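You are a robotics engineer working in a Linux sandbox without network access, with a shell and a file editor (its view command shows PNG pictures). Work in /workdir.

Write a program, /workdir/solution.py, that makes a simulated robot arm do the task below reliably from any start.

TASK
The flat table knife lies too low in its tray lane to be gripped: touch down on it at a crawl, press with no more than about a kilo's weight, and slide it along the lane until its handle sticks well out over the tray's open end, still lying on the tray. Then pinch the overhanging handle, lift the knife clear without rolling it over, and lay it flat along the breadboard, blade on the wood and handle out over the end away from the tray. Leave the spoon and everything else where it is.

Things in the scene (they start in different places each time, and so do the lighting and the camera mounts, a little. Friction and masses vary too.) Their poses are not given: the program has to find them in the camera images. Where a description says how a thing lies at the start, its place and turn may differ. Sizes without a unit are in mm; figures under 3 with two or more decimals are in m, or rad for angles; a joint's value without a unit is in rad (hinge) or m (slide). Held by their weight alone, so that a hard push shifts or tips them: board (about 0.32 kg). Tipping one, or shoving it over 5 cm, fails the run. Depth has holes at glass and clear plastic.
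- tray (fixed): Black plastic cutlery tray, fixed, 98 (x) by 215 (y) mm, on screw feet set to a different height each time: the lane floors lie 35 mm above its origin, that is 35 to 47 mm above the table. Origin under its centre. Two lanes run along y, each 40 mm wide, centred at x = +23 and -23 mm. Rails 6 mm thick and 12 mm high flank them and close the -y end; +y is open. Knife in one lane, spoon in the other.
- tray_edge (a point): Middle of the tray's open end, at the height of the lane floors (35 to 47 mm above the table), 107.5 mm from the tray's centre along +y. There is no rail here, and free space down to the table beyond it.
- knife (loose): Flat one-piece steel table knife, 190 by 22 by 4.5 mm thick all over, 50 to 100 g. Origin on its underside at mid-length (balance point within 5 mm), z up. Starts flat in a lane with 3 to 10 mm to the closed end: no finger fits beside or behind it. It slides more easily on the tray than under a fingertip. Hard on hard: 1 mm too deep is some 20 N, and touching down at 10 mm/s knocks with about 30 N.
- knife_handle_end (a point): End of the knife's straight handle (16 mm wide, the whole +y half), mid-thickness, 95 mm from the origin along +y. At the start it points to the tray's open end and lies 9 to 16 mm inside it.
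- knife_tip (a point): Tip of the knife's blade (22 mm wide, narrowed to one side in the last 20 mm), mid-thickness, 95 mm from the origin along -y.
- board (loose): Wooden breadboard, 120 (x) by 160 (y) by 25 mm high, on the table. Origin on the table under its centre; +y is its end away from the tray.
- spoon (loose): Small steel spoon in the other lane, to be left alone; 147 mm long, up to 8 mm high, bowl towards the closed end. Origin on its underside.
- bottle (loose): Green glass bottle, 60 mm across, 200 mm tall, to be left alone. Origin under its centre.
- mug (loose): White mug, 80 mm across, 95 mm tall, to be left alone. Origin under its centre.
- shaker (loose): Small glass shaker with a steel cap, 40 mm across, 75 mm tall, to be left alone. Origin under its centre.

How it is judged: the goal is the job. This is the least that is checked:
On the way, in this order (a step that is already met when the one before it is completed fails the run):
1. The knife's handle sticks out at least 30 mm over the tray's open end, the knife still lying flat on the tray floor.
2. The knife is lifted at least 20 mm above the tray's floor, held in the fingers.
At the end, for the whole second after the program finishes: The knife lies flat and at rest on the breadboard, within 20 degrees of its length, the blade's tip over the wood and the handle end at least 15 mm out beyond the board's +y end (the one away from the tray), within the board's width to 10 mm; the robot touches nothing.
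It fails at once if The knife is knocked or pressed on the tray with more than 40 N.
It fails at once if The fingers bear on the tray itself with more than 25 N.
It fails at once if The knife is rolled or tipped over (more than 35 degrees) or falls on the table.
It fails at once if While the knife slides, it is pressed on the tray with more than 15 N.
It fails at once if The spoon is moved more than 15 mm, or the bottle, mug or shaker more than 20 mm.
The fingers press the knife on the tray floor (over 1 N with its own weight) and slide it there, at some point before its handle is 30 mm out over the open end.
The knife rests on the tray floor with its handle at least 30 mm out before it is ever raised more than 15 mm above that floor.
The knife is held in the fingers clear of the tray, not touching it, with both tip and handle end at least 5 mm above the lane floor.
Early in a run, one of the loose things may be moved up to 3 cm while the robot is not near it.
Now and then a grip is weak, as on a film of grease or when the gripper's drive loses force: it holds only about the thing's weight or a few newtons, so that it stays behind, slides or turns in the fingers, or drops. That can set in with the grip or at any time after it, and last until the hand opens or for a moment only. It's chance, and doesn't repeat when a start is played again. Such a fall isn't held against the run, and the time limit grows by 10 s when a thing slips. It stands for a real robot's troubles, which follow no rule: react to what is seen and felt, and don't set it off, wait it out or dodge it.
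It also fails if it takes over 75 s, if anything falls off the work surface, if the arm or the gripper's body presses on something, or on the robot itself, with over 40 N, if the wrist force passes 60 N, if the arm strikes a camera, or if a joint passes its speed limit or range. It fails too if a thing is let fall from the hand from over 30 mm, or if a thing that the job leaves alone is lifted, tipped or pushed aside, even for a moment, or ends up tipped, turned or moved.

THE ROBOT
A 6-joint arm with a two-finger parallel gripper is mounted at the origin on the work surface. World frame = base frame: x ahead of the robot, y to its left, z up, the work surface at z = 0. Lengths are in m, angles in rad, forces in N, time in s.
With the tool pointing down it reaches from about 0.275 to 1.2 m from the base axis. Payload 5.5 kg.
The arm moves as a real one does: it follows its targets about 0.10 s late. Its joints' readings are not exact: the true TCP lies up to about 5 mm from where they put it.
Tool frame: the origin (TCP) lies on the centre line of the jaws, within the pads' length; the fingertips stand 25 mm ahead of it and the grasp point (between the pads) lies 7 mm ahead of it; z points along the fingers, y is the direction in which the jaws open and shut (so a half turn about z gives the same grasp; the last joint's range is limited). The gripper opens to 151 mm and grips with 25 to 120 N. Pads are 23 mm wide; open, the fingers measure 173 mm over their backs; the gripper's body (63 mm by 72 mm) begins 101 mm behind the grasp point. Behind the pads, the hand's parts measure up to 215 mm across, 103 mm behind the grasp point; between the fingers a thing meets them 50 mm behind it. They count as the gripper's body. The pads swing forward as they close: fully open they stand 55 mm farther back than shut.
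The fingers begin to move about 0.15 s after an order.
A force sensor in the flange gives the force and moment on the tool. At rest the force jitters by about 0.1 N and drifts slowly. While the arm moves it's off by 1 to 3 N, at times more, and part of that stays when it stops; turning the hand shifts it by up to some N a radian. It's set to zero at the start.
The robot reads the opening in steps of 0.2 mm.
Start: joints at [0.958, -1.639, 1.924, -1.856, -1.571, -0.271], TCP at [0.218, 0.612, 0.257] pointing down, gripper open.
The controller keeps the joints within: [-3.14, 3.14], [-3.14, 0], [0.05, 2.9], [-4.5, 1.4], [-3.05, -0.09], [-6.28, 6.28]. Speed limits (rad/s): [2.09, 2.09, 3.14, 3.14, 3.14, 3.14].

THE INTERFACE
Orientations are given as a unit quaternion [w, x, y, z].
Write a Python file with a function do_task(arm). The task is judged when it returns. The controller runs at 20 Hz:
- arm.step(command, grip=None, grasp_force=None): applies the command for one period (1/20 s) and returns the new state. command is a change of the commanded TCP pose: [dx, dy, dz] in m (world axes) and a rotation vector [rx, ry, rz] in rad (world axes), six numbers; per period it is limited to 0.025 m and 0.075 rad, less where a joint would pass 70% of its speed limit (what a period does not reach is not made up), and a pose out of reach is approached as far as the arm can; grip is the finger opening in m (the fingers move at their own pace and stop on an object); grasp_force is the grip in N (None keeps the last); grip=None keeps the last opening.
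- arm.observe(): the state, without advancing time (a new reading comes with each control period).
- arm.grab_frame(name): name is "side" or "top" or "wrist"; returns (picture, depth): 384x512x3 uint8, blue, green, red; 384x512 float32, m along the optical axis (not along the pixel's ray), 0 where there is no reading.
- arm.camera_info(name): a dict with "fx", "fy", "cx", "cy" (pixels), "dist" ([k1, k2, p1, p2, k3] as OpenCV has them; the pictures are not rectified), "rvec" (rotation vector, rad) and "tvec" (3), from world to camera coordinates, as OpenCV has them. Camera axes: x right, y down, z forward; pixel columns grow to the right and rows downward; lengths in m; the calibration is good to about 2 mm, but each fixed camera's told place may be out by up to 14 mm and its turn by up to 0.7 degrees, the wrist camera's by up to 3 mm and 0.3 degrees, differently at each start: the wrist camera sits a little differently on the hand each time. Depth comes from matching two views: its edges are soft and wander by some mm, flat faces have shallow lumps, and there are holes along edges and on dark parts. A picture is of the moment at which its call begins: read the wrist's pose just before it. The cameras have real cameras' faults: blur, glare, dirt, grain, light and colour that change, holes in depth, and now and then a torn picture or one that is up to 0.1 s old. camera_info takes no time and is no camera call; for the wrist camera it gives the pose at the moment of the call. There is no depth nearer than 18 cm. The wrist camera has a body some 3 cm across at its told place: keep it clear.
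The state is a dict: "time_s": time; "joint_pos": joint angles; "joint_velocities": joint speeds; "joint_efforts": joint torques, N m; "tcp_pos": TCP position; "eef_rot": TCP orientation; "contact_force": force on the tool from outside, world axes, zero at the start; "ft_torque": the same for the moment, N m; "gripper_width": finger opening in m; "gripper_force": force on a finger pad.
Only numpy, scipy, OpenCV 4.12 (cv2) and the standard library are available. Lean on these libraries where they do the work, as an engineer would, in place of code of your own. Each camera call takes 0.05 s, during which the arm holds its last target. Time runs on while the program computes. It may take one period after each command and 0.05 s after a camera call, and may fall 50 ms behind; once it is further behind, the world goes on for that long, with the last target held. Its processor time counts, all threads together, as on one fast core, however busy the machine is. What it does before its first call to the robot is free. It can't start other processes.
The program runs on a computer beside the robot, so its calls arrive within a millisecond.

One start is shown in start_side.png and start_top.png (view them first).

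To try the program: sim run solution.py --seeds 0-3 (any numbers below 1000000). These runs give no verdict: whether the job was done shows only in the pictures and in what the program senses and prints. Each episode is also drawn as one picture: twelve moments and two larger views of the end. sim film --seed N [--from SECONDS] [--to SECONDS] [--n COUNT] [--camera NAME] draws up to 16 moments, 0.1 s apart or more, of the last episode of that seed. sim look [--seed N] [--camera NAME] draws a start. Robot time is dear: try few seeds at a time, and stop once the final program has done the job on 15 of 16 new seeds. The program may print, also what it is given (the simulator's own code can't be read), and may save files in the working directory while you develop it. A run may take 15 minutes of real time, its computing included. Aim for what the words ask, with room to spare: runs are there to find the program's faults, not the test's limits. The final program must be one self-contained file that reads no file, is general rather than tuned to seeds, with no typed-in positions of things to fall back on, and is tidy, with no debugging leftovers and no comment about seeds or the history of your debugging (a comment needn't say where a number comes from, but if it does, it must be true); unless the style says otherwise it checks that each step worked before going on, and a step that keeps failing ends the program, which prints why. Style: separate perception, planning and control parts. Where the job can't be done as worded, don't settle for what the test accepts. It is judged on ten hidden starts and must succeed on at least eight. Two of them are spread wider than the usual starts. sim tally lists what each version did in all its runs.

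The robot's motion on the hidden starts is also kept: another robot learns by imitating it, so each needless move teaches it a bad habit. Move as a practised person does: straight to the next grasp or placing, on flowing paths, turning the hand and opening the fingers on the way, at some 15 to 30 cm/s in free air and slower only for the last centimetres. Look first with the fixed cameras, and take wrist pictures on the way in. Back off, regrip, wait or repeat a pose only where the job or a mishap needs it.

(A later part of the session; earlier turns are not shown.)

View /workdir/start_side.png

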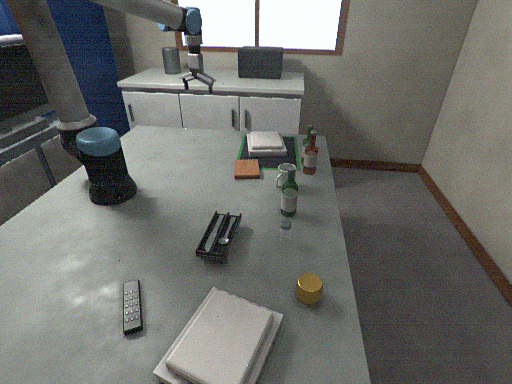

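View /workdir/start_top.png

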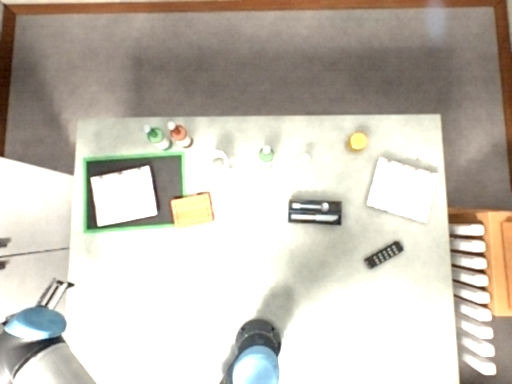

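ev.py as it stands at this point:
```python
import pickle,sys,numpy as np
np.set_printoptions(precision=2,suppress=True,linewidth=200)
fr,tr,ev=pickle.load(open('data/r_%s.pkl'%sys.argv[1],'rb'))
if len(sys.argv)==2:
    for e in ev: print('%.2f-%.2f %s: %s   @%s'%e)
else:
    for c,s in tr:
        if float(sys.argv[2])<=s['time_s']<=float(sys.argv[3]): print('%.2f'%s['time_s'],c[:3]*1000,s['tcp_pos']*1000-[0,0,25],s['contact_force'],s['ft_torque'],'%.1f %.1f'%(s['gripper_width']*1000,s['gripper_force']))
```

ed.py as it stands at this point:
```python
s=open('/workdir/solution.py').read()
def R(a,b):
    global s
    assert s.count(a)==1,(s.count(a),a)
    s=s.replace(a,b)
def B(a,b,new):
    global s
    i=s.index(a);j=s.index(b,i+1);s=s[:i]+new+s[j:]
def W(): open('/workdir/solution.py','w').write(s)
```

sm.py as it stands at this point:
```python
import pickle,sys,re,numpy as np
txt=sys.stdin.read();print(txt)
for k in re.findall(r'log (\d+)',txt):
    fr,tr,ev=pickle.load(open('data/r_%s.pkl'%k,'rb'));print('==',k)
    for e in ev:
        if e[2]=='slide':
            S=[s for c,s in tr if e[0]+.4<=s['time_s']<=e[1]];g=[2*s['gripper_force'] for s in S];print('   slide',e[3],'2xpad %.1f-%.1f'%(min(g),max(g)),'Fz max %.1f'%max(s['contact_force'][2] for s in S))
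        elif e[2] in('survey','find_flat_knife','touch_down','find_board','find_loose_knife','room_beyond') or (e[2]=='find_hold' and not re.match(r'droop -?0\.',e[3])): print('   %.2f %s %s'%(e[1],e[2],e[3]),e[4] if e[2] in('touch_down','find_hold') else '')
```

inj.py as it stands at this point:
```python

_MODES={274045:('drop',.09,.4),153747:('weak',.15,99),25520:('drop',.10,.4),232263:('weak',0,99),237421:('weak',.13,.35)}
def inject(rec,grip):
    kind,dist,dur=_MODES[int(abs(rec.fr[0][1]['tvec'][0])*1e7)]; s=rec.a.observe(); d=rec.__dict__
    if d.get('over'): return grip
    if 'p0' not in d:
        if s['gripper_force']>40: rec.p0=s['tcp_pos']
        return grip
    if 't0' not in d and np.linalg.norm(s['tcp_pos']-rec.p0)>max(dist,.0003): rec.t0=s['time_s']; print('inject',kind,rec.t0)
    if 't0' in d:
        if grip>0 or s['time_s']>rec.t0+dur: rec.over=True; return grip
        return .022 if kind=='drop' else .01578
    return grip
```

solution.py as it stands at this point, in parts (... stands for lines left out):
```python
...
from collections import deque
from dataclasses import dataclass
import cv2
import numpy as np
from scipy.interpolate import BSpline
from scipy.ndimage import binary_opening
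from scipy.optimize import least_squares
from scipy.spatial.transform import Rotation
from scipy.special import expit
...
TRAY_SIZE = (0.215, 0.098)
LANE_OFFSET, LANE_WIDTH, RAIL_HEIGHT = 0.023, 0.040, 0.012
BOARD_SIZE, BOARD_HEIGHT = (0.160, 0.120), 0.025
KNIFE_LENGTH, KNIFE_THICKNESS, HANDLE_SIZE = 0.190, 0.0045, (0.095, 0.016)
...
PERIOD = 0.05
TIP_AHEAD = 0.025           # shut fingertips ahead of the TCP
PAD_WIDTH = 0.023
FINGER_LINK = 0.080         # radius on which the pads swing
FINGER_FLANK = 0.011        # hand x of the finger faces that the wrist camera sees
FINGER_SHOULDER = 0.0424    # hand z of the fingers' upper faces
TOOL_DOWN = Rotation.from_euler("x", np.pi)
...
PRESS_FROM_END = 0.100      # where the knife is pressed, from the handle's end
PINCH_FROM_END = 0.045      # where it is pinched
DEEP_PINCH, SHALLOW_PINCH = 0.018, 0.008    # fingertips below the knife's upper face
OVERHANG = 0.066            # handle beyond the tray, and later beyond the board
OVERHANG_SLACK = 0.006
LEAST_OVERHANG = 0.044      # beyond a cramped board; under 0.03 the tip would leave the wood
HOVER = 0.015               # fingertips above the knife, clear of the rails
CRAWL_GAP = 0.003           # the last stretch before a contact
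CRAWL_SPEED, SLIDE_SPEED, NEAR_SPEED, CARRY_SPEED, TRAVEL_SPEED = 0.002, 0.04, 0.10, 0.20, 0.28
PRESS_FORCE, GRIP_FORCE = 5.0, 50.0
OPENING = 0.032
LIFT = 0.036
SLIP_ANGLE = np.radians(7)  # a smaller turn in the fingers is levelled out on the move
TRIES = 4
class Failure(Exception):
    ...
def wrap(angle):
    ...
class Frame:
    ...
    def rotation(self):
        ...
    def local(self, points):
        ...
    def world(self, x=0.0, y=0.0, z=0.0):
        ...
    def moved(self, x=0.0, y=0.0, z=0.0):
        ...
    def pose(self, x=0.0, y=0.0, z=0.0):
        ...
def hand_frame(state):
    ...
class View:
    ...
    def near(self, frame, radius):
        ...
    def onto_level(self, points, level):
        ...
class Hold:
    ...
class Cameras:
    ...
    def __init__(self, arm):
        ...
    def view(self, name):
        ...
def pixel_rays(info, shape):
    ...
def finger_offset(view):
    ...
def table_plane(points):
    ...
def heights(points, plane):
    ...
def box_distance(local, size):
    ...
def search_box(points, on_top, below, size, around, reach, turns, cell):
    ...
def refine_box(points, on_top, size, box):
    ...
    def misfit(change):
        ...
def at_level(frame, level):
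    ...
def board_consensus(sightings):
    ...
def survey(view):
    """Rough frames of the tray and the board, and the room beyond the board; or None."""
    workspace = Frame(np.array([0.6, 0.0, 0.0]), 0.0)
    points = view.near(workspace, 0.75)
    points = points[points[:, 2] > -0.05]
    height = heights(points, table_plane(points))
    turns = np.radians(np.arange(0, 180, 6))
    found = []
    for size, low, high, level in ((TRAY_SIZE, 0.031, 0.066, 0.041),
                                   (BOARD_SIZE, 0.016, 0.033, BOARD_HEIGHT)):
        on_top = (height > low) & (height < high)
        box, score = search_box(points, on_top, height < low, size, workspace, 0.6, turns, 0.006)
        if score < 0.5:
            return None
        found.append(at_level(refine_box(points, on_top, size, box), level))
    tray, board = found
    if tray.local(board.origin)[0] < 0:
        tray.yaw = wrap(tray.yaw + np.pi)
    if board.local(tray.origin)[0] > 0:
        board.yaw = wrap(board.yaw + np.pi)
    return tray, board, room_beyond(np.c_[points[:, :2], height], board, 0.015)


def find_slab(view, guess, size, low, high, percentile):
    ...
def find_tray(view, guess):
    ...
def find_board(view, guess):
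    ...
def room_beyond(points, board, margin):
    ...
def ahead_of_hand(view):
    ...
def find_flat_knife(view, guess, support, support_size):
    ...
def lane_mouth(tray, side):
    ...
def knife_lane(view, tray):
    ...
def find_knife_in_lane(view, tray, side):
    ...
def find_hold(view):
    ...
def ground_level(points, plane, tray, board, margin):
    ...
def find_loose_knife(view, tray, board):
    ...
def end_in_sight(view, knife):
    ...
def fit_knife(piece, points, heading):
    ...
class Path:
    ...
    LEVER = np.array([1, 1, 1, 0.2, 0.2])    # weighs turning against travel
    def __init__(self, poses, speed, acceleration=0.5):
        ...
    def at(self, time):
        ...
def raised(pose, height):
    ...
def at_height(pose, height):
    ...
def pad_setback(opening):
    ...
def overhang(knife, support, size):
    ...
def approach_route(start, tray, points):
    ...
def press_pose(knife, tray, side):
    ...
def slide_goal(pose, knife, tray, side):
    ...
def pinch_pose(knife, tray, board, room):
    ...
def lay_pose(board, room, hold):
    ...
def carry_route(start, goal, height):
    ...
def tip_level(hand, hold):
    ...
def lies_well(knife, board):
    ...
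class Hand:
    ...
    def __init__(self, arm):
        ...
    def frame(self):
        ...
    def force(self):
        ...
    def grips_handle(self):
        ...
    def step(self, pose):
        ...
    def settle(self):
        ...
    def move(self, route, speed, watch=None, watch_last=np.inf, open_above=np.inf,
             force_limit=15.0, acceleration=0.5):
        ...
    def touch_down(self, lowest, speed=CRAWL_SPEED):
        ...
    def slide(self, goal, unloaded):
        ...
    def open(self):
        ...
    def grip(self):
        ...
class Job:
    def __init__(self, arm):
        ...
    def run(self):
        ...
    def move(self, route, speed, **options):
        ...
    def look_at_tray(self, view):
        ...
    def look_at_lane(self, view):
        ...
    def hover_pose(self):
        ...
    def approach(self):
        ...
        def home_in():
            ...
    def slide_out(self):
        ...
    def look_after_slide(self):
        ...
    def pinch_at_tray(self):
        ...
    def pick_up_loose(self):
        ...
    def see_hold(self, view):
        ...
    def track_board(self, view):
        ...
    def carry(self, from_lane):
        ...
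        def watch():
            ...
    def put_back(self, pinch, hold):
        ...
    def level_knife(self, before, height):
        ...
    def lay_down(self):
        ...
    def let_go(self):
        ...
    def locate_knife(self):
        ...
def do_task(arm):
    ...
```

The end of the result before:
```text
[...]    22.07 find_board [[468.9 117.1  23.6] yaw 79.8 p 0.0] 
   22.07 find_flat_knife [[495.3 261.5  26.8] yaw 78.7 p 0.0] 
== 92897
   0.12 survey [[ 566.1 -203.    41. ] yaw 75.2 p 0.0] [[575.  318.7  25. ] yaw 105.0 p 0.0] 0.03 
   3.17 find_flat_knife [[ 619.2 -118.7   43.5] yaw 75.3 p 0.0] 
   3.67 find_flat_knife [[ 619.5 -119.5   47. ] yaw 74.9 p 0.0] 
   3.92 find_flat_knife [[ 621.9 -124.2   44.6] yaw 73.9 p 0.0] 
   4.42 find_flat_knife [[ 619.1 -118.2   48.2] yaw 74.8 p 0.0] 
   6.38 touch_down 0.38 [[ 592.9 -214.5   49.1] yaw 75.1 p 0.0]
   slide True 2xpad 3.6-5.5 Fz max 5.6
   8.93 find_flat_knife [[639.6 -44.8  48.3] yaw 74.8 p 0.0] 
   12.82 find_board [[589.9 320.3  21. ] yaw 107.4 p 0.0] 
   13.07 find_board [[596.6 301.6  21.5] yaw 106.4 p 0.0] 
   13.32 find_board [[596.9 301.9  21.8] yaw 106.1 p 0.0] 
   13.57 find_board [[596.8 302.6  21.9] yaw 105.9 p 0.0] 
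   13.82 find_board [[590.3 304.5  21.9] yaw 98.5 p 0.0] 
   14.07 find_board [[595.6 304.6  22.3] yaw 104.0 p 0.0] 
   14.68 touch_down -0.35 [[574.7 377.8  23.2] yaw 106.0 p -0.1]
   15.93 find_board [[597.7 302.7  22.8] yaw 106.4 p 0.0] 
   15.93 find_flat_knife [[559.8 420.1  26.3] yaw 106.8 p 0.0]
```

```bash
cd /workdir; sed -i 's/if score < 0.5:/if score < 0.58:/' solution.py; python3 ev.py 237421 10.9 12.4; sed -n '/^class Hand/,$p' solution.py; awk 'length>100' solution.py
```

```text
10.92 [0. 0. 0.] [ 621.09 -111.88   29.01] [-0.43 -0.42  0.43] [ 0.01 -0.   -0.02] 32.0 0.0
10.97 [0. 0. 0.] [ 621.14 -111.89   28.85] [-0.23 -0.3   0.6 ] [ 0.   -0.01 -0.03] 32.0 0.0
11.02 [0. 0. 0.] [ 621.18 -111.91   28.81] [-0.41 -0.49  0.57] [ 0.   -0.   -0.02] 32.0 0.0
11.07 [0. 0. 0.] [ 621.21 -111.93   28.82] [-0.55 -0.54  0.53] [ 0.01 -0.01 -0.02] 25.7 0.0
11.12 [0. 0. 0.] [ 621.22 -111.94   28.82] [ 0.19 -0.66  1.05] [-0.02 -0.38 -0.03] 17.7 0.5
11.17 [0. 0. 0.] [ 621.37 -112.     28.98] [-1.71  0.52  7.83] [ 0.21  0.62 -0.05] 12.6 52.2
11.22 [0. 0. 0.] [ 621.47 -112.06   29.11] [-1.46  0.23  4.64] [ 0.15  0.37 -0.04] 12.6 51.9
11.27 [0.  0.  0.5] [ 621.47 -112.05   29.13] [-0.75 -0.2   4.13] [ 0.06  0.2  -0.03] 12.6 51.8
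11.32 [0.   0.01 1.5 ] [ 621.39 -112.03   29.34] [ 0.24 -0.98  0.98] [-0.08 -0.13 -0.  ] 12.6 51.4
11.37 [0.01 0.06 2.49] [ 621.21 -111.92   30.01] [-0.59 -0.59 -1.06] [ 0.04  0.03 -0.01] 12.6 51.0
11.42 [0.07 0.36 5.62] [ 621.03 -111.79   31.63] [-0.56 -0.44 -1.89] [-0.01  0.03 -0.01] 14.9 15.5
11.52 [0.21 1.16 7.88] [ 621.28 -111.54   37.73] [-0.07 -1.27 -2.54] [-0.12 -0.03 -0.  ] 15.7 6.2
11.57 [0.31 1.67 5.96] [ 621.1  -110.86   41.77] [ 0.31 -0.78 -1.75] [-0.05  0.1  -0.  ] 15.7 5.9
11.62 [0.41 2.23 4.81] [ 621.39 -109.74   47.32] [ 0.2  -2.07 -0.68] [-0.07  0.05 -0.02] 15.7 5.4
11.67 [0.76 4.1  4.89] [ 621.93 -108.03   52.88] [-1.22 -1.12 -1.22] [-0.14  0.05 -0.02] 15.7 4.9
11.77 [0.94 5.16 3.91] [ 623.16 -103.44   61.16] [-0.21 -2.3  -0.37] [-0.28  0.03 -0.01] 4.9 0.0
11.82 [0.77 4.27 2.01] [ 623.52 -100.55   63.77] [-0.24 -1.65 -0.85] [-0.18  0.08 -0.02] 0.2 0.0
11.87 [0.4  4.25 1.11] [624.17 -96.79  66.3 ] [-0.13 -1.91  0.83] [-0.03  0.01 -0.02] 0.0 0.0
11.92 [-0.94  7.74  0.66] [624.76 -92.51  68.2 ] [-0.04 -2.87  0.13] [-0.1  -0.09 -0.02] 0.0 0.0
12.02 [0. 0. 0.] [624.41 -83.17  69.92] [ 0.08  1.88 -0.37] [ 0.61 -0.02 -0.03] -0.0 0.0
12.07 [0. 0. 0.] [624.26 -81.5   70.1 ] [ 0.04  1.   -0.32] [ 0.4  -0.02 -0.02] -0.0 0.0
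12.12 [0. 0. 0.] [624.21 -80.95  70.17] [ 0.21 -0.24  0.36] [ 0.29 -0.02 -0.02] 0.0 0.0
12.17 [0. 0. 0.] [624.19 -80.83  70.19] [ 0.14 -0.83  0.24] [ 0.25 -0.02 -0.02] -0.0 0.0
12.27 [0. 0. 0.] [624.18 -80.86  70.19] [ 0.16 -0.95  0.13] [ 0.23 -0.02 -0.02] 0.0 0.0
12.32 [0. 0. 0.] [624.17 -80.88  70.18] [-0.11 -1.14 -0.17] [ 0.23 -0.01 -0.02] 0.0 0.0
12.37 [0. 0. 0.] [624.17 -80.9   70.18] [ 0.27 -1.03  0.13] [ 0.23 -0.02 -0.02] -0.0 0.0
class Hand:
    """Drives the arm through absolute hand poses."""

    def __init__(self, arm):
        self.arm = arm
        self.state = arm.observe()
        self.pose = self.frame.pose()
        self.goal = self.pose
        self.opening = None
        self.lifts = deque(maxlen=20)    # the last second's vertical force readings

    @property
    def frame(self):
        return hand_frame(self.state)

    @property
    def force(self):
        return self.state["contact_force"]

    @property
    def grips_handle(self):
        """Whether the jaws are held apart; they flex, so they read less than the handle's width."""
        return 0.008 < self.state["gripper_width"] < 0.024

    def step(self, pose):
        old, new = Frame(self.pose[:3], *self.pose[3:]), Frame(pose[:3], *pose[3:])
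        command = np.r_[new.world(z=TIP_AHEAD) - old.world(z=TIP_AHEAD),
                        (new.rotation * old.rotation.inv()).as_rotvec()]
        self.state = self.arm.step(command, grip=self.opening, grasp_force=GRIP_FORCE)
        self.pose = pose
        self.lifts.append(self.force[2])

    def settle(self):
        """Let the arm catch up in free air, and take over the pose that it has reached."""
        for _ in range(10):
            before = self.state["tcp_pos"]
            self.step(self.pose)
            if np.linalg.norm(self.state["tcp_pos"] - before) < 0.0003:
                break
        reached = self.frame.pose()
        if np.linalg.norm(reached[:3] - self.pose[:3]) > 0.001:
            self.pose = reached

    def move(self, route, speed, watch=None, watch_last=np.inf, open_above=np.inf,
             force_limit=15.0, acceleration=0.5):
        """Follow a route; False if a contact or the watcher stopped it.

        `watch` is called every few periods of the last `watch_last` seconds and takes one
        picture. It may change `self.goal`, to which the motion then bends, or return False to
        stop. The fingers open on the way once they are higher than `open_above`.
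        """
        path = Path([self.pose, *route], speed, acceleration)
        self.goal = path.goal
        unloaded = self.force
        eased, bend = np.zeros(5), np.zeros(5)
        time, count = 0.0, 0
        while True:
            count += 1
            looking = watch and count % 4 == 0 and 0.2 < path.duration - time < watch_last
            time += 1.5 * PERIOD if looking else PERIOD
            change = self.goal - path.goal
            change[3] = wrap(change[3])
            eased += np.clip(0.45 * (change - eased), -0.005 / Path.LEVER, 0.005 / Path.LEVER)
            bend += 0.45 * (eased - bend)
            arrived = time >= path.duration and np.abs((change - bend) * Path.LEVER).max() < 0.0005
            if self.pose[2] > open_above:
                self.opening = OPENING
            self.step(path.at(time) + (change if arrived else bend))
            if np.linalg.norm(self.force - unloaded) > force_limit:
                self.step(path.at(time - 4 * PERIOD) + bend)
                return False
            if arrived:
                return True
            if looking:
                if watch() is False:
                    return False
                time += 0.5 * PERIOD

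    def touch_down(self, lowest, speed=CRAWL_SPEED):
        """Crawl down to a contact; the vertical force reading before it, or None without one."""
        on_way_in = np.median(self.lifts)
        readings = [self.force[2]]
        while self.pose[2] > lowest:
            if self.force[2] - on_way_in > PRESS_FORCE:
                return on_way_in
            self.step(raised(self.pose, -speed * PERIOD))
            unloaded = np.median(readings[-12:])
            if self.force[2] - unloaded > (1.5 if len(readings) > 4 else 3.0):
                return unloaded
            readings.append(self.force[2])
        return None

    def slide(self, goal, unloaded):
        """Move level to a goal, pressing down lightly; False if blocked or contact is lost."""
        path = Path([self.pose, goal], SLIDE_SPEED, acceleration=0.08)
        lowest, time = self.pose[2] - 0.002, 0.0
        while time < path.duration + PERIOD:
            excess = self.force[2] - unloaded - PRESS_FORCE
            if self.pose[2] < lowest or np.linalg.norm(self.force[:2]) > 12:
                return False
            if time > 0 or abs(excess) < 2:
                time += PERIOD
            self.step(at_height(path.at(time), self.pose[2] + 1e-5 * excess))
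        return True

    def open(self):
        self.opening = OPENING
        for _ in range(20):
            if self.state["gripper_width"] > OPENING - 0.008:
                return
            self.step(self.pose)
        raise Failure("the fingers would not open")

    def grip(self):
        """Close on the handle, afresh if the grip feels weak; False if there is no firm grip."""
        for attempt in range(2):
            if attempt:
                self.open()
            self.opening = 0.0
            for count in range(20):
                before = self.state["gripper_width"]
                self.step(self.pose)
                if count > 4 and abs(self.state["gripper_width"] - before) < 0.0005:
                    break
            if self.state["gripper_force"] > GRIP_FORCE / 2 or not self.grips_handle:
                return self.grips_handle
        return False


# ----------------------------------------------------------------------------------------------
# The job
# ----------------------------------------------------------------------------------------------

class Job:
    def __init__(self, arm):
        self.cameras, self.hand = Cameras(arm), Hand(arm)
        self.tray = self.board = self.knife = None
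        self.side = None    # of the knife's lane
        self.room = None    # beyond the board's far end
        self.hold = None
        self.sightings = []

    def run(self):
        self.approach()
        in_lane = True
        for _ in range(TRIES):
            if in_lane:
                self.slide_out()
            gripped = self.pinch_at_tray() if in_lane else self.pick_up_loose()
            if gripped and self.carry(in_lane):
                self.lay_down()
            self.let_go()
            in_lane = self.locate_knife()
            if not in_lane and lies_well(self.knife, self.board):
                return
            print("The knife is not in its place yet: taking it again.")
        raise Failure("the knife would not stay in the fingers or on the board")

    def move(self, route, speed, **options):
        if not self.hand.move(route, speed, **options):
            raise Failure("the hand met something in its way")

    def look_at_tray(self, view):
        """Update the tray, the knife and its lane from a wrist view; False unless all are seen."""
        tray = find_tray(view, self.tray)
        side = tray and knife_lane(view, tray)
        knife = side and find_knife_in_lane(view, tray, side)
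        if knife:
            self.tray, self.side, self.knife = tray, side, knife
        return bool(knife)

    def look_at_lane(self, view):
        """Update the knife from a wrist view; False if it is not seen flat in its lane."""
        knife = find_knife_in_lane(view, self.tray, self.side)
        self.knife = knife or self.knife
        return bool(knife)

    def hover_pose(self):
        return raised(press_pose(self.knife, self.tray, self.side), HOVER)

    def approach(self):
        """Find the things from above and bring the shut fingers over the knife."""
        for _ in range(TRIES):
            view = self.cameras.view("top")
            found = survey(view)
            if found:
                break
        else:
            raise Failure("the tray and the board were not found")
        self.tray, self.board, self.room = found
        surveyed = self.tray.origin

        def home_in():
            if self.look_at_tray(self.cameras.view("wrist")):
                self.hand.goal = raised(self.hover_pose(), 0.01)    # late pictures read low

        self.hand.opening = 0.0
        route = approach_route(self.hand.pose, self.tray, view.points)
        self.move(route, TRAVEL_SPEED, watch=home_in, watch_last=1.3, acceleration=0.35)
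        for _ in range(TRIES):
            self.hand.settle()
            if self.look_at_tray(self.cameras.view("wrist")):
                self.board.origin[:2] += (self.tray.origin - surveyed)[:2]
                return
            self.move([at_height(self.tray.pose(-0.015), self.hand.pose[2] + 0.02)], NEAR_SPEED)
        raise Failure("the knife was not found in the tray")

    def slide_out(self):
        """Press on the knife and draw it along the lane until the handle is seen to be out."""
        hand = self.hand
        for attempt in range(TRIES):
            if overhang(self.knife, self.tray, TRAY_SIZE) > OVERHANG - OVERHANG_SLACK:
                return
            hover = self.hover_pose()
            route = [hover, raised(hover, CRAWL_GAP - HOVER)]
            if attempt:
                route.insert(0, raised(hand.pose, HOVER))
            hand.opening = 0.0
            self.move(route, CARRY_SPEED, acceleration=0.15)
            unloaded = hand.touch_down(self.knife.origin[2] - 0.006)
            if unloaded is None:
                raise Failure("the fingertips did not feel the knife")
            hand.slide(slide_goal(hand.pose, self.knife, self.tray, self.side), unloaded)
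            self.look_after_slide()
        if overhang(self.knife, self.tray, TRAY_SIZE) < 0.045:
            raise Failure("the knife would not slide out far enough")

    def look_after_slide(self):
        """See where the knife has got to, and the board if it lies near enough to matter."""
        for _ in range(TRIES):
            view = self.cameras.view("wrist")
            if self.look_at_lane(view):
                if box_distance(self.board.local(self.knife.origin), BOARD_SIZE) < 0.03:
                    self.board = find_board(view, self.board) or self.board
                return
        raise Failure("the knife was lost from sight after sliding")

    def pinch_at_tray(self):
        """Hop over to the overhanging handle, opening once above the rails, and grip it."""
        hand = self.hand
        goal = pinch_pose(self.knife, self.tray, self.board, self.room)
        height = self.knife.origin[2] + 0.022
        route = [at_height(goal, height), goal]
        if hand.pose[2] < height:
            route.insert(0, at_height(hand.pose, height))
        self.move(route, CARRY_SPEED, acceleration=0.3, open_above=self.knife.origin[2] + 0.008)
        return hand.grip()

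    def pick_up_loose(self):
        """Grip the handle wherever the knife has come to lie, feeling for the ground under it."""
        hand = self.hand
        astride = self.knife.pose(-PINCH_FROM_END, 0, -0.002)
        above = at_height(astride, max(astride[2], self.tray.origin[2]) + 0.05)
        self.move([above, raised(astride, 0.03), astride], CARRY_SPEED, acceleration=0.25)
        if hand.touch_down(astride[2] - SHALLOW_PINCH, 2 * CRAWL_SPEED) is not None:
            self.move([raised(hand.pose, pad_setback(OPENING) + 0.0007)], NEAR_SPEED)
        return hand.grip()

    def see_hold(self, view):
        """How the knife sits in the hand, on a second look if the first shows none."""
        if not self.hand.grips_handle:
            return None
        return find_hold(view) or find_hold(self.cameras.view("wrist"))

    def track_board(self, view):
        """Update the board and the room beyond it, if this wrist view shows them well."""
        if not 0.0 < view.hand.local(self.board.world(BOARD_SIZE[0] / 2))[0] < 0.22:
            return
        board = find_board(view, self.board)
        if board:
            room = room_beyond(ahead_of_hand(view), board, 0.01)
            self.room = min(self.room, room) if self.sightings else room
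            self.sightings.append(board)
            self.board = board_consensus(self.sightings)

    def carry(self, from_lane):
        """Bring the knife to just above its place; False if it was lost or put back."""
        hand = self.hand
        start = hand.pose
        self.hold = Hold(0.0, -self.knife.local(start[:3])[2])
        self.sightings = []
        height = max(self.tray.origin[2] + KNIFE_THICKNESS - self.hold.depth, start[2]) + LIFT
        firm, known_droop = True, 0.0

        def watch():
            view = self.cameras.view("wrist")
            if firm:
                hold = self.see_hold(view)
                if hold is None or abs(hold.droop - known_droop) > SLIP_ANGLE:
                    return False
                self.hold = hold
            self.track_board(view)
            hand.goal = lay_pose(self.board, self.room, self.hold)
            return bool(hand.grips_handle)

        for attempt in range(TRIES):
            route = carry_route(hand.pose, lay_pose(self.board, self.room, self.hold), height)
            if hand.move(route[2:] if attempt else route, CARRY_SPEED if firm else NEAR_SPEED,
                         watch, acceleration=0.2 if attempt else 0.4):
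                return hand.grips_handle
            print("The knife slipped in the fingers or met something.")
            hand.settle()
            hold = self.see_hold(self.cameras.view("wrist"))
            if not hand.grips_handle:
                return False
            dragging = not hold or tip_level(hand.frame, hold) < self.tray.origin[2] + 0.004
            if dragging and from_lane and np.linalg.norm(hand.pose[:2] - start[:2]) < 0.05:
                self.put_back(start, hold)
                return False
            firm = bool(hold) and self.level_knife(hold, height)
            known_droop = self.hold.droop
            self.sightings = []    # the knife may have nudged the board
        raise Failure("the knife could not be brought over the board")

    def put_back(self, pinch, hold):
        """Lower a poorly held knife into its lane again, allowing for how far it has slid."""
        rest = at_height(pinch, self.knife.origin[2] - (hold.depth if hold else 0.0))
        if self.hand.move([at_height(pinch, self.hand.pose[2]), raised(rest, CRAWL_GAP + 0.001)],
                          NEAR_SPEED, force_limit=7.0, acceleration=0.1):
            self.hand.touch_down(rest[2], 2 * CRAWL_SPEED)

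    def level_knife(self, before, height):
        """Pitch the hand to level a knife that has turned in it; False if it hangs loose.

        A loose knife is then drawn gently onto the board, which takes the blade's weight.
        """
        hand = self.hand
        hand.move([np.r_[hand.pose[:2], height, hand.pose[3], np.clip(before.droop, -0.6, 0.6)]],
                  CARRY_SPEED)
        after = self.see_hold(self.cameras.view("wrist"))
        firm = after is not None and abs(after.droop - before.droop) < SLIP_ANGLE / 2
        self.hold = after if firm else Hold(0.0, (after or before).depth)
        return firm

    def lay_down(self):
        """Lower the knife until the board takes its weight."""
        if self.hand.touch_down(self.hand.pose[2] - 0.014, 2.5 * CRAWL_SPEED) is None:
            print("The board was not felt under the knife.")

    def let_go(self):
        """Open the fingers and rise clear."""
        self.hand.open()
        pose = self.hand.pose
        clear = np.r_[pose[:2], max(self.tray.origin[2] + 0.06, pose[2]), pose[3], 0.0]
        self.move([clear], CARRY_SPEED)
        self.hand.settle()

    def locate_knife(self):
        """Find the knife after letting go of it; True if it lies in its lane."""
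        view = self.cameras.view("wrist")
        self.board = find_board(view, self.board) or self.board
        knife = find_flat_knife(view, at_level(view.hand, 0).moved(PINCH_FROM_END),
                                self.board, BOARD_SIZE)
        if knife and lies_well(knife, self.board):
            self.knife = knife
            return False
        lookout = at_level(view.hand, 0.17)
        for back in (None, 0.11, 0.22, 0.0):
            if back is not None:
                self.move([at_height(self.hand.pose, lookout.origin[2]), lookout.pose(-back)],
                          TRAVEL_SPEED)
                self.hand.settle()
                view = self.cameras.view("wrist")
                self.board = find_board(view, self.board) or self.board
            if self.look_at_lane(view):
                return True
            knife = find_loose_knife(view, self.tray, self.board)
            if knife:
                self.knife = knife
                return False
        raise Failure("the knife was not found again")


def do_task(arm):
    try:
        Job(arm).run()
        print("Done: the knife lies on the board.")
    except Failure as failure:
        print(f"Stopped: {failure}.")
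    pieces = [points[labels == label] for label in np.flatnonzero(np.bincount(labels) > 200) if label]
```

```bash
cd /workdir; python3 - <<'E'
from ed import *
R("False if a contact or the watcher stopped it.","False if a contact, the loss of the knife or the watcher stopped it.")
R("        unloaded = self.force\n","        unloaded = self.force\n        holding = self.opening == 0.0 and self.grips_handle\n")
R("            if arrived:\n","            if holding and not self.grips_handle:\n                return False\n            if arrived:\n")
R("            return bool(hand.grips_handle)\n","            return True\n")
R('''0.4):
                return hand.grips_handle''','''0.4):
                return True''')
R("    pieces = [points[labels == label] for label in np.flatnonzero(np.bincount(labels) > 200) if label]","    large = np.flatnonzero(np.bincount(labels) > 200)\n    pieces = [points[labels == label] for label in large if label]")
import ed
ed.s=ed.s.replace("self.lifts = deque(maxlen=20)    # the last second's vertical force readings","self.upward_forces = deque(maxlen=20)    # the last second's readings").replace("self.lifts","self.upward_forces")
R('''    try:
        Job(arm).run()
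        print("Done: the knife lies on the board.")
    except Failure as failure:
        print(f"Stopped: {failure}.")
''','''    job = Job(arm)
    try:
        job.run()
    except Failure as failure:
        print(f"Stopped: {failure}.")
        return
    skew = np.degrees(abs(wrap(job.knife.yaw - job.board.yaw)))
    print(f"Done: the knife lies on the board, {skew:.0f} degrees off its length, with the handle "
          f"{1000 * overhang(job.knife, job.board, BOARD_SIZE):.0f} mm out.")
''')
W()
E
sed -i "s/274045:('drop',.09/274045:('drop',.05/; s/25520:('drop',.10/25520:('drop',.045/" inj.py
cat solution.py devtail.py inj.py > dev_inj.py; (sim run dev_inj.py --seeds 1; sim run dev_inj.py --seeds 3) | python3 sm.py | grep -v 'room_'
```

```text
seed 1: ran (23.24 s, 0.14 s of it while the program computed)
  peaks (forces smoothed over 0.04 s; joint_speed as a share of its limit): {'wrist_N': 10.11, 'joint_speed': 0.35}
  printed:
    inject drop 12.15
    The knife slipped in the fingers or met something.
    The knife slipped in the fingers or met something.
    The knife is not in its place yet: taking it again.
    Done: the knife lies on the board, 1 degrees off its length, with the handle 64 mm out.
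    log 274045
seed 1 drawn, picture: /workdir/pics/film_27_1.png
1 run
seed 3: ran (24.55 s, 0.2 s of it while the program computed)
  peaks (forces smoothed over 0.04 s; joint_speed as a share of its limit): {'wrist_N': 15.1, 'joint_speed': 0.34}
  printed:
    inject drop 12.5583
    The knife slipped in the fingers or met something.
    The knife slipped in the fingers or met something.
    The knife is not in its place yet: taking it again.
    Done: the knife lies on the board, 0 degrees off its length, with the handle 63 mm out.
    log 25520
seed 3 drawn, picture: /workdir/pics/film_28_3.png
1 run

== 274045
   0.10 survey [[ 534.2 -151.3   41. ] yaw 105.9 p 0.0] [[542.5  79.   25. ] yaw 77.5 p 0.0] 0.31 
   3.70 find_flat_knife [[535.3 -71.3  38.8] yaw 104.6 p 0.0] 
   4.45 find_flat_knife [[535.2 -71.7  39.1] yaw 105.2 p 0.0] 
   6.85 touch_down 0.57 [[ 561.5 -168.2   39.2] yaw 105.4 p 0.0]
   slide True 2xpad 3.4-5.7 Fz max 6.4
   9.55 find_flat_knife [[514.7   6.6  39. ] yaw 105.1 p 0.0] 
   9.55 find_board [[569.9  51.5  22.5] yaw 78.7 p 0.0] 
   11.50 find_board [[570.2  49.2  22.6] yaw 77.8 p 0.0] 
   11.75 find_board [[570.2  49.2  22.5] yaw 77.9 p 0.0] 
   12.00 find_board [[570.1  49.   22.4] yaw 77.5 p 0.0] 
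   12.25 find_board [[570.4  48.7  22.4] yaw 77.7 p 0.0] 
   12.50 find_hold None [[546.5  47.2  59.4] yaw 90.3 p -0.2]
   12.55 find_hold None [[549.4  52.1  58.9] yaw 89.0 p -0.2]
   12.75 find_hold None [[551.1  55.4  58.5] yaw 88.1 p -0.2]
   12.80 find_hold None [[551.1  55.4  58.5] yaw 88.1 p -0.2]
   14.05 find_board [[571.3  49.2  23.1] yaw 77.8 p 0.0] 
   14.05 find_flat_knife None 
   14.05 find_flat_knife None 
   14.05 find_loose_knife [[544.6  84.3  27.8] yaw 85.7 p 5.1] 
   17.40 touch_down 0.69 [[541.3  39.4  22.2] yaw 85.7 p 5.1]
   18.15 find_hold droop -1.0 depth 5.5 [[540.9  39.6  30. ] yaw 85.7 p 5.1]
   18.15 find_board [[570.8  49.9  22.9] yaw 77.0 p 0.0] 
   18.40 find_board [[571.   49.7  22.8] yaw 77.3 p 0.0] 
   18.65 find_board [[571.4  52.5  23.7] yaw 77.4 p 0.0] 
   18.90 find_board [[571.5  49.9  22.7] yaw 77.4 p 0.0] 
   19.15 find_board [[573.2  52.7  22. ] yaw 76.7 p 0.0] 
   19.40 find_board [[564.7  59.5  22.9] yaw 67.7 p 0.0] 
   20.60 touch_down -0.25 [[593.3 148.2  20.9] yaw 77.2 p 0.2]
   21.85 find_board [[573.4  51.1  24.3] yaw 78.0 p 0.0] 
   21.85 find_flat_knife [[602.7 192.3  27.2] yaw 77.0 p 0.0] 
== 25520
   0.16 survey [[ 509.8 -243.5   41. ] yaw 94.7 p 0.0] [[432.1 220.8  25. ] yaw 81.7 p 0.0] 0.25 
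   3.71 find_flat_knife [[ 523.4 -135.7   47.7] yaw 92.1 p 0.0] 
   3.96 find_flat_knife [[ 523.8 -135.9   47.6] yaw 91.6 p 0.0] 
   4.51 find_flat_knife [[ 523.6 -135.3   47.9] yaw 92.1 p 0.0] 
   7.36 touch_down 0.30 [[ 527.3 -235.3   47. ] yaw 92.4 p 0.0]
   slide True 2xpad 3.5-5.8 Fz max 6.2
   10.06 find_flat_knife [[521.1 -56.2  47.8] yaw 91.9 p 0.0] 
   13.06 find_hold None [[505.   15.4  65. ] yaw 89.5 p 0.4]
   13.11 find_hold None [[503.3  22.7  64.7] yaw 89.3 p 0.4]
   13.36 find_hold None [[502.4  27.3  64.7] yaw 89.2 p 0.5]
   13.41 find_hold None [[502.4  27.3  64.7] yaw 89.2 p 0.5]
   14.71 find_board [[447.2 217.5  23.9] yaw 82.7 p 0.0] 
   14.71 find_flat_knife None 
   14.71 find_flat_knife None 
   14.71 find_loose_knife [[486.4  71.1   3.6] yaw 101.9 p -0.1] 
   17.76 touch_down 0.11 [[495.7  27.1  -3.6] yaw 101.9 p -0.1]
   18.51 find_hold droop -2.9 depth 1.4 [[495.3  27.2   4.2] yaw 101.9 p -0.1]
   19.76 find_board [[447.3 217.1  23.6] yaw 82.5 p 0.0] 
   20.01 find_board [[447.6 215.6  23.8] yaw 82.6 p 0.0] 
   20.26 find_board [[448.6 216.1  23.8] yaw 83.2 p 0.0] 
   20.51 find_board [[449.7 216.8  24. ] yaw 83.6 p 0.0] 
   21.91 touch_down -0.61 [[460.5 315.8  23.9] yaw 82.9 p 0.2]
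   23.16 find_board [[449.7 218.6  25. ] yaw 83.5 p 0.0] 
   23.16 find_flat_knife [[464.9 361.   28.2] yaw 83.3 p 0.0]
```

```bash
cd /workdir; awk 'length>100' solution.py; python3 - <<'E'
import re
s=open('/workdir/solution.py').read()
for n in set(re.findall(r'def (\w+)',s)+re.findall(r'\b[A-Z][A-Z_]{3,}\b',s)):
    if len(re.findall(r'\b'+n+r'\b',s))<2: print('once:',n)
E
sim run solution.py --seeds 100-103; sim run solution.py --seeds 104-107
```

```text
once: MORPH_OPEN
once: do_task
once: BORDER_CONSTANT
seed 100: ran (17.57 s, 0.07 s of it while the program computed)
  peaks (forces smoothed over 0.04 s; joint_speed as a share of its limit): {'wrist_N': 5.93, 'joint_speed': 0.32}
  printed:
    Done: the knife lies on the board, 0 degrees off its length, with the handle 62 mm out.
seed 101: ran (21.67 s, 0.12 s of it while the program computed)
  peaks (forces smoothed over 0.04 s; joint_speed as a share of its limit): {'wrist_N': 6.97, 'joint_speed': 0.31}
  printed:
    The knife slipped in the fingers or met something.
    The knife is not in its place yet: taking it again.
    Done: the knife lies on the board, 3 degrees off its length, with the handle 60 mm out.
seed 102: ran (17.65 s, 0.15 s of it while the program computed)
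  peaks (forces smoothed over 0.04 s; joint_speed as a share of its limit): {'wrist_N': 5.66, 'joint_speed': 0.33}
  printed:
    Done: the knife lies on the board, 3 degrees off its length, with the handle 59 mm out.
seed 103: ran (17.91 s, 0.06 s of it while the program computed)
  peaks (forces smoothed over 0.04 s; joint_speed as a share of its limit): {'wrist_N': 6.07, 'joint_speed': 0.33}
  printed:
    Done: the knife lies on the board, 3 degrees off its length, with the handle 60 mm out.
seed 100 drawn, picture: /workdir/pics/film_32_100.png
seed 101 drawn, picture: /workdir/pics/film_32_101.png
seed 102 drawn, picture: /workdir/pics/film_32_102.png
seed 103 drawn, picture: /workdir/pics/film_32_103.png
4 run
seed 104: ran (18.11 s, 0.11 s of it while the program computed)
  peaks (forces smoothed over 0.04 s; joint_speed as a share of its limit): {'wrist_N': 5.73, 'joint_speed': 0.31}
  printed:
    Done: the knife lies on the board, 4 degrees off its length, with the handle 60 mm out.
seed 105: ran (17.3 s, 0.05 s of it while the program computed)
  peaks (forces smoothed over 0.04 s; joint_speed as a share of its limit): {'wrist_N': 5.74, 'joint_speed': 0.3}
  printed:
    Done: the knife lies on the board, 3 degrees off its length, with the handle 61 mm out.
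seed 106: ran (18.4 s, 0.1 s of it while the program computed)
  peaks (forces smoothed over 0.04 s; joint_speed as a share of its limit): {'wrist_N': 5.84, 'joint_speed': 0.32}
  printed:
    Done: the knife lies on the board, 1 degrees off its length, with the handle 63 mm out.
seed 107: ran (17.55 s)
  peaks (forces smoothed over 0.04 s; joint_speed as a share of its limit): {'wrist_N': 6.04, 'joint_speed': 0.32}
  printed:
    Done: the knife lies on the board, 1 degrees off its length, with the handle 63 mm out.
seed 104 drawn, picture: /workdir/pics/film_36_104.png
seed 105 drawn, picture: /workdir/pics/film_36_105.png
seed 106 drawn, picture: /workdir/pics/film_36_106.png
seed 107 drawn, picture: /workdir/pics/film_36_107.png
4 run
```

```bash
cd /workdir; sim run solution.py --seeds 108-111; sim run solution.py --seeds 112-115; python3 - <<'E'
import cv2,glob,numpy as np
o=[]
for s in range(100,116):
    im=cv2.resize(cv2.imread(glob.glob('pics/film_*_%d.png'%s)[0])[675:],(800,300));cv2.putText(im,str(s),(330,25),0,.8,(0,0,255),2);o.append(im)
for k in (0,1): cv2.imwrite('pics/end%d.png'%k,np.vstack([np.hstack(o[i:i+2]) for i in range(8*k,8*k+8,2)]))
E
sim tally | tail -8
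```

View /workdir/pics/end0.png

View /workdir/pics/end1.png

```text
seed 108: ran (17.65 s, 0.05 s of it while the program computed)
  peaks (forces smoothed over 0.04 s; joint_speed as a share of its limit): {'wrist_N': 5.71, 'joint_speed': 0.31}
  printed:
    Done: the knife lies on the board, 2 degrees off its length, with the handle 62 mm out.
seed 109: ran (17.67 s, 0.07 s of it while the program computed)
  peaks (forces smoothed over 0.04 s; joint_speed as a share of its limit): {'wrist_N': 5.64, 'joint_speed': 0.32}
  printed:
    Done: the knife lies on the board, 5 degrees off its length, with the handle 61 mm out.
seed 110: ran (17.09 s, 0.09 s of it while the program computed)
  peaks (forces smoothed over 0.04 s; joint_speed as a share of its limit): {'wrist_N': 6.0, 'joint_speed': 0.32}
  printed:
    Done: the knife lies on the board, 1 degrees off its length, with the handle 63 mm out.
seed 111: ran (17.95 s)
  peaks (forces smoothed over 0.04 s; joint_speed as a share of its limit): {'wrist_N': 5.66, 'joint_speed': 0.35}
  printed:
    Done: the knife lies on the board, 1 degrees off its length, with the handle 59 mm out.
seed 108 drawn, picture: /workdir/pics/film_40_108.png
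seed 109 drawn, picture: /workdir/pics/film_40_109.png
seed 110 drawn, picture: /workdir/pics/film_40_110.png
seed 111 drawn, picture: /workdir/pics/film_40_111.png
4 run
seed 112: ran (17.46 s, 0.11 s of it while the program computed)
  peaks (forces smoothed over 0.04 s; joint_speed as a share of its limit): {'wrist_N': 5.88, 'joint_speed': 0.33}
  printed:
    Done: the knife lies on the board, 5 degrees off its length, with the handle 59 mm out.
seed 113: ran (17.22 s, 0.12 s of it while the program computed)
  peaks (forces smoothed over 0.04 s; joint_speed as a share of its limit): {'wrist_N': 5.89, 'joint_speed': 0.34}
  printed:
    Done: the knife lies on the board, 1 degrees off its length, with the handle 64 mm out.
seed 114: ran (17.73 s, 0.08 s of it while the program computed)
  peaks (forces smoothed over 0.04 s; joint_speed as a share of its limit): {'wrist_N': 5.76, 'joint_speed': 0.33}
  printed:
    Done: the knife lies on the board, 0 degrees off its length, with the handle 65 mm out.
seed 115: ran (17.6 s, 0.1 s of it while the program computed)
  peaks (forces smoothed over 0.04 s; joint_speed as a share of its limit): {'wrist_N': 5.72, 'joint_speed': 0.32}
  printed:
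    Done: the knife lies on the board, 1 degrees off its length, with the handle 63 mm out.
seed 112 drawn, picture: /workdir/pics/film_44_112.png
seed 113 drawn, picture: /workdir/pics/film_44_113.png
seed 114 drawn, picture: /workdir/pics/film_44_114.png
seed 115 drawn, picture: /workdir/pics/film_44_115.png
4 run
version 5, dev.py: 5 runs, on seeds 3-7; peak wrist force 20 N, highest fall 0 mm, largest shift of a thing to be left alone 0 mm
version 6, dev.py: 5 runs, on seeds 4,7-10; peak wrist force 8 N, highest fall 0 mm, largest shift of a thing to be left alone 0 mm
version 7, dev_inj.py: 4 runs, on seeds 2-3,6,10; peak wrist force 35 N, highest fall 36 mm, largest shift of a thing to be left alone 0 mm
version 8, dev_inj.py: 1 runs, on seeds 3; peak wrist force 15 N, highest fall 53 mm, largest shift of a thing to be left alone 0 mm
version 9, dev_inj.py: 1 runs, on seeds 10; peak wrist force 6 N, highest fall 3 mm, largest shift of a thing to be left alone 0 mm
version 10, dev.py: 1 runs, on seeds 4; peak wrist force 7 N, highest fall 1 mm, largest shift of a thing to be left alone 0 mm
version 11, dev_inj.py: 2 runs, on seeds 1,3; peak wrist force 15 N, highest fall 25 mm, largest shift of a thing to be left alone 0 mm
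version 12, solution.py as it stands: 16 runs, on seeds 100-115; peak wrist force 7 N, highest fall 0 mm, largest shift of a thing to be left alone 0 mm
```

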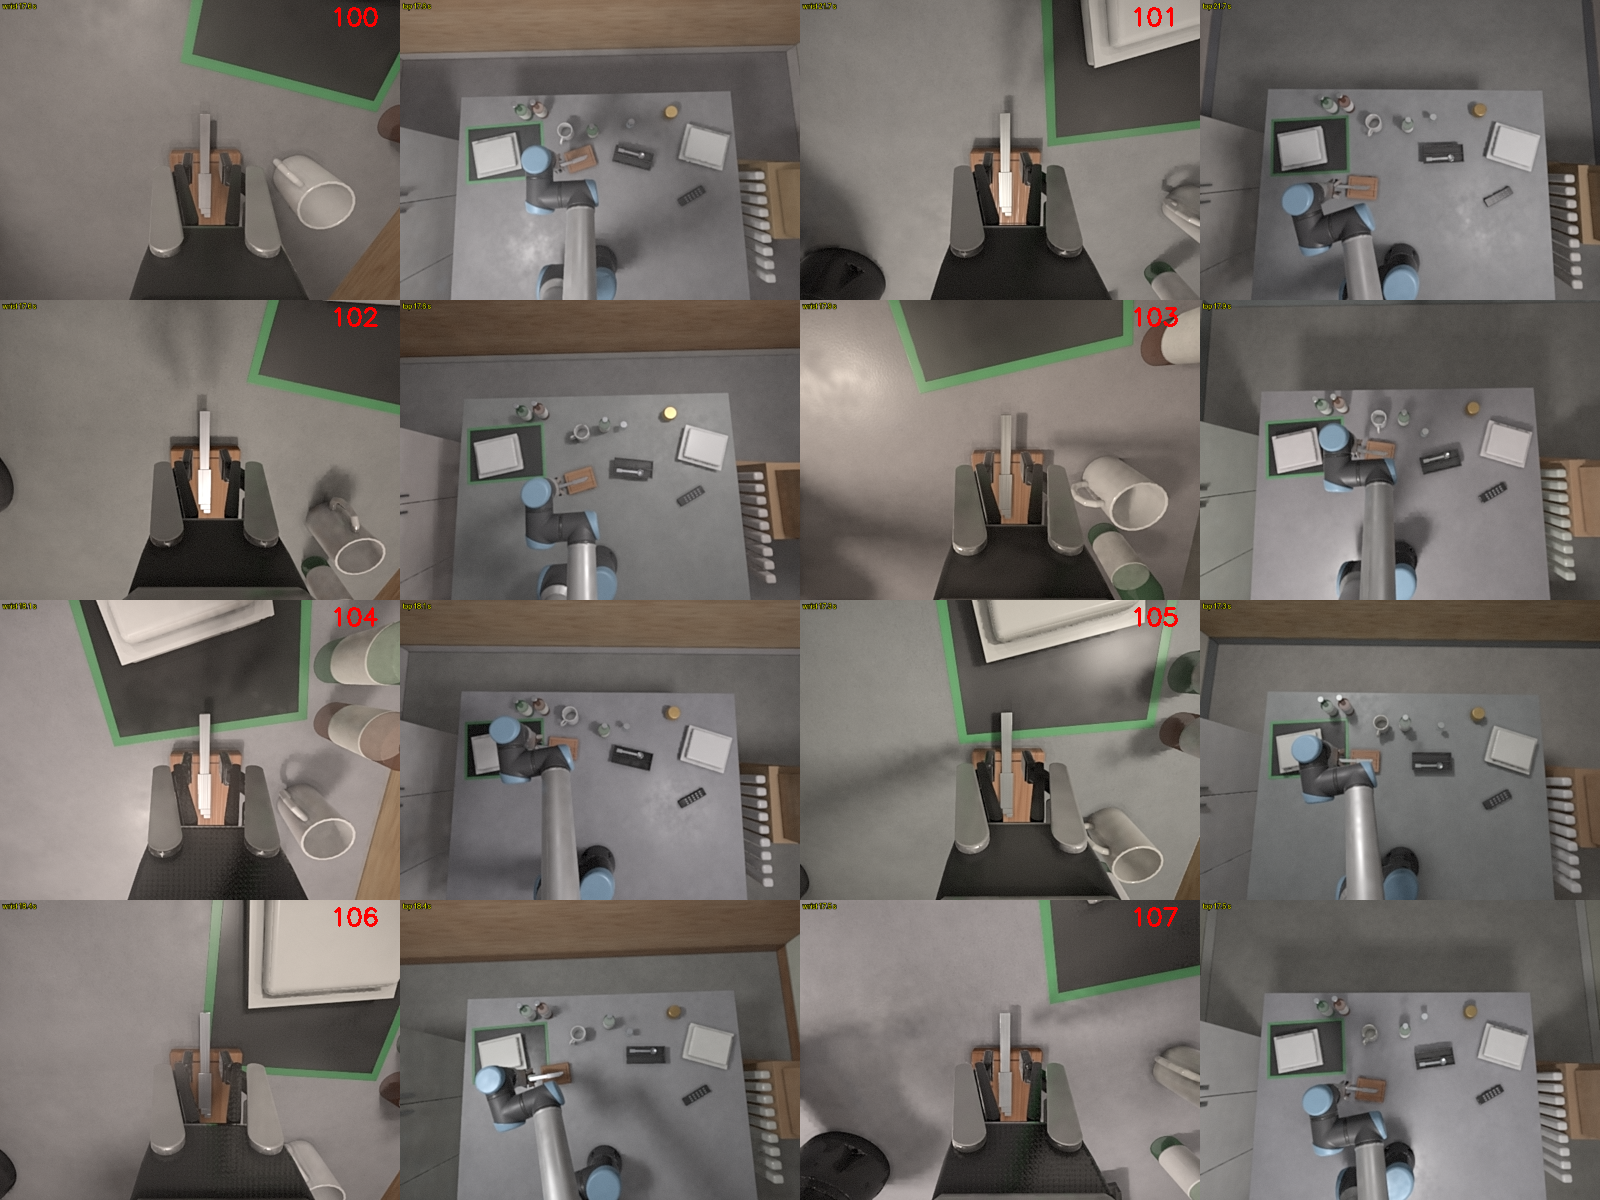

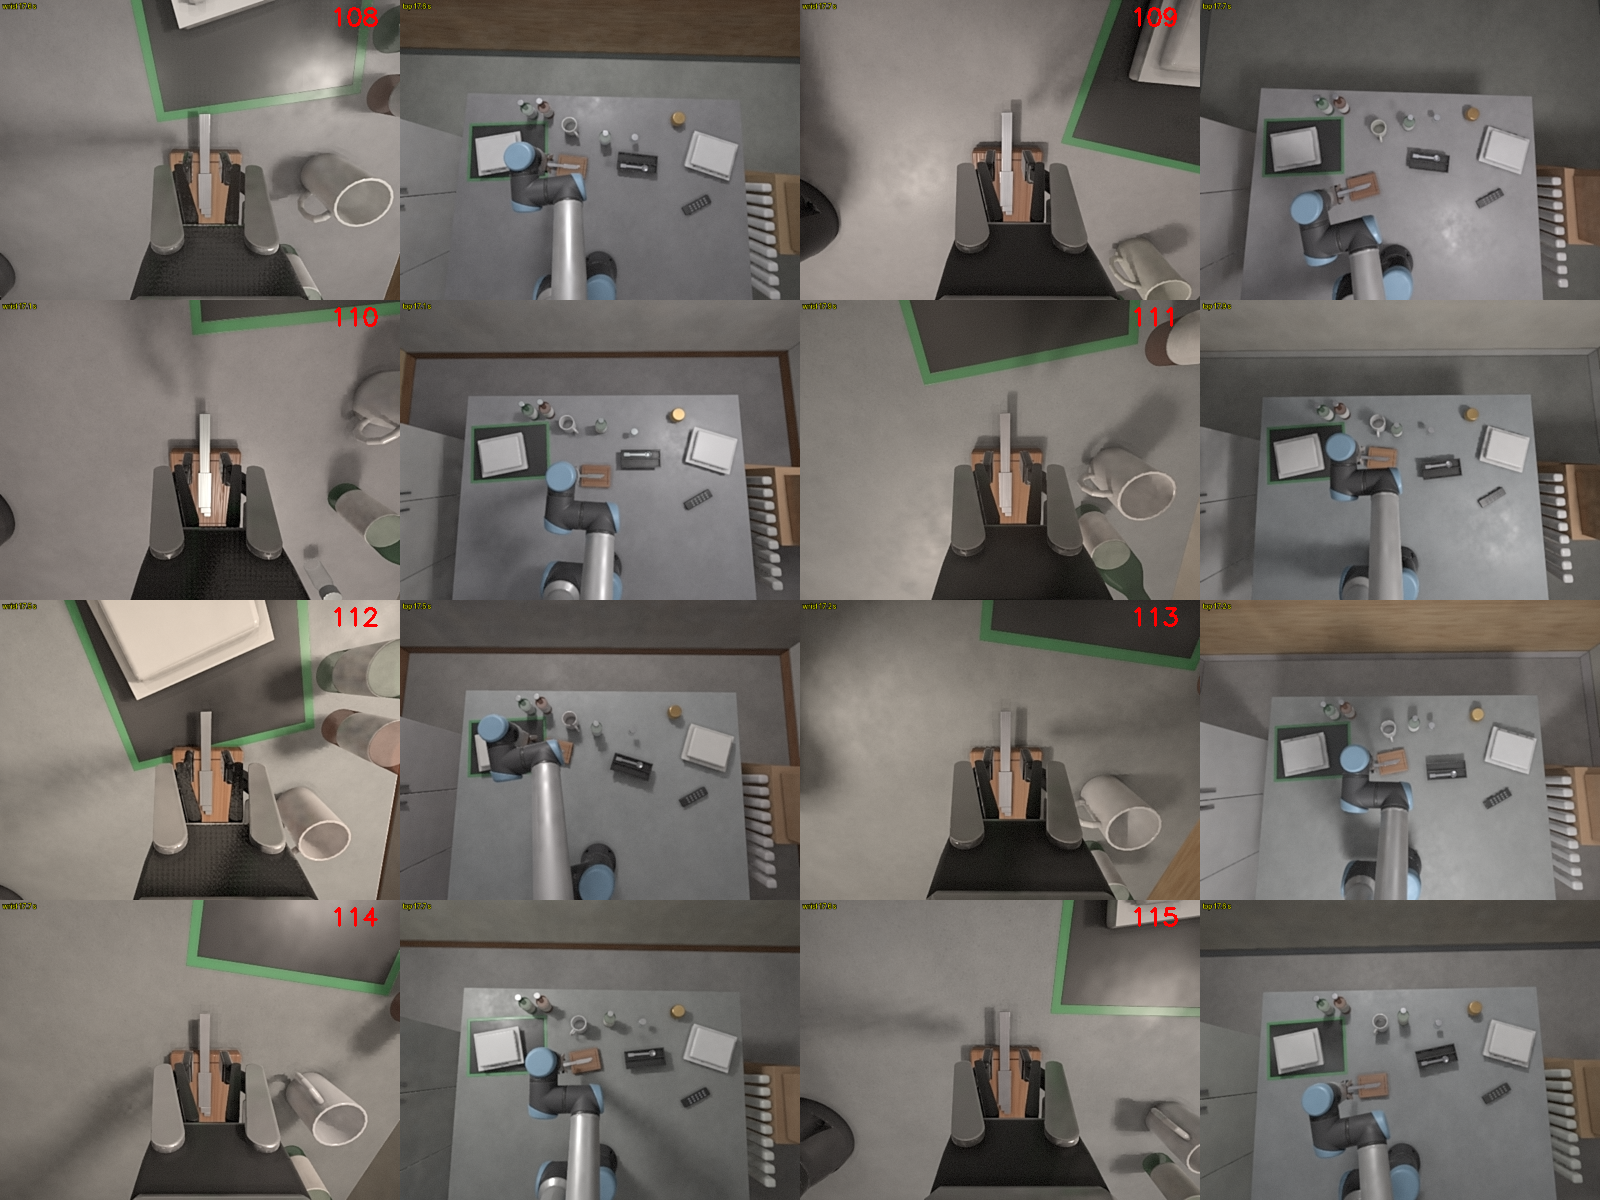

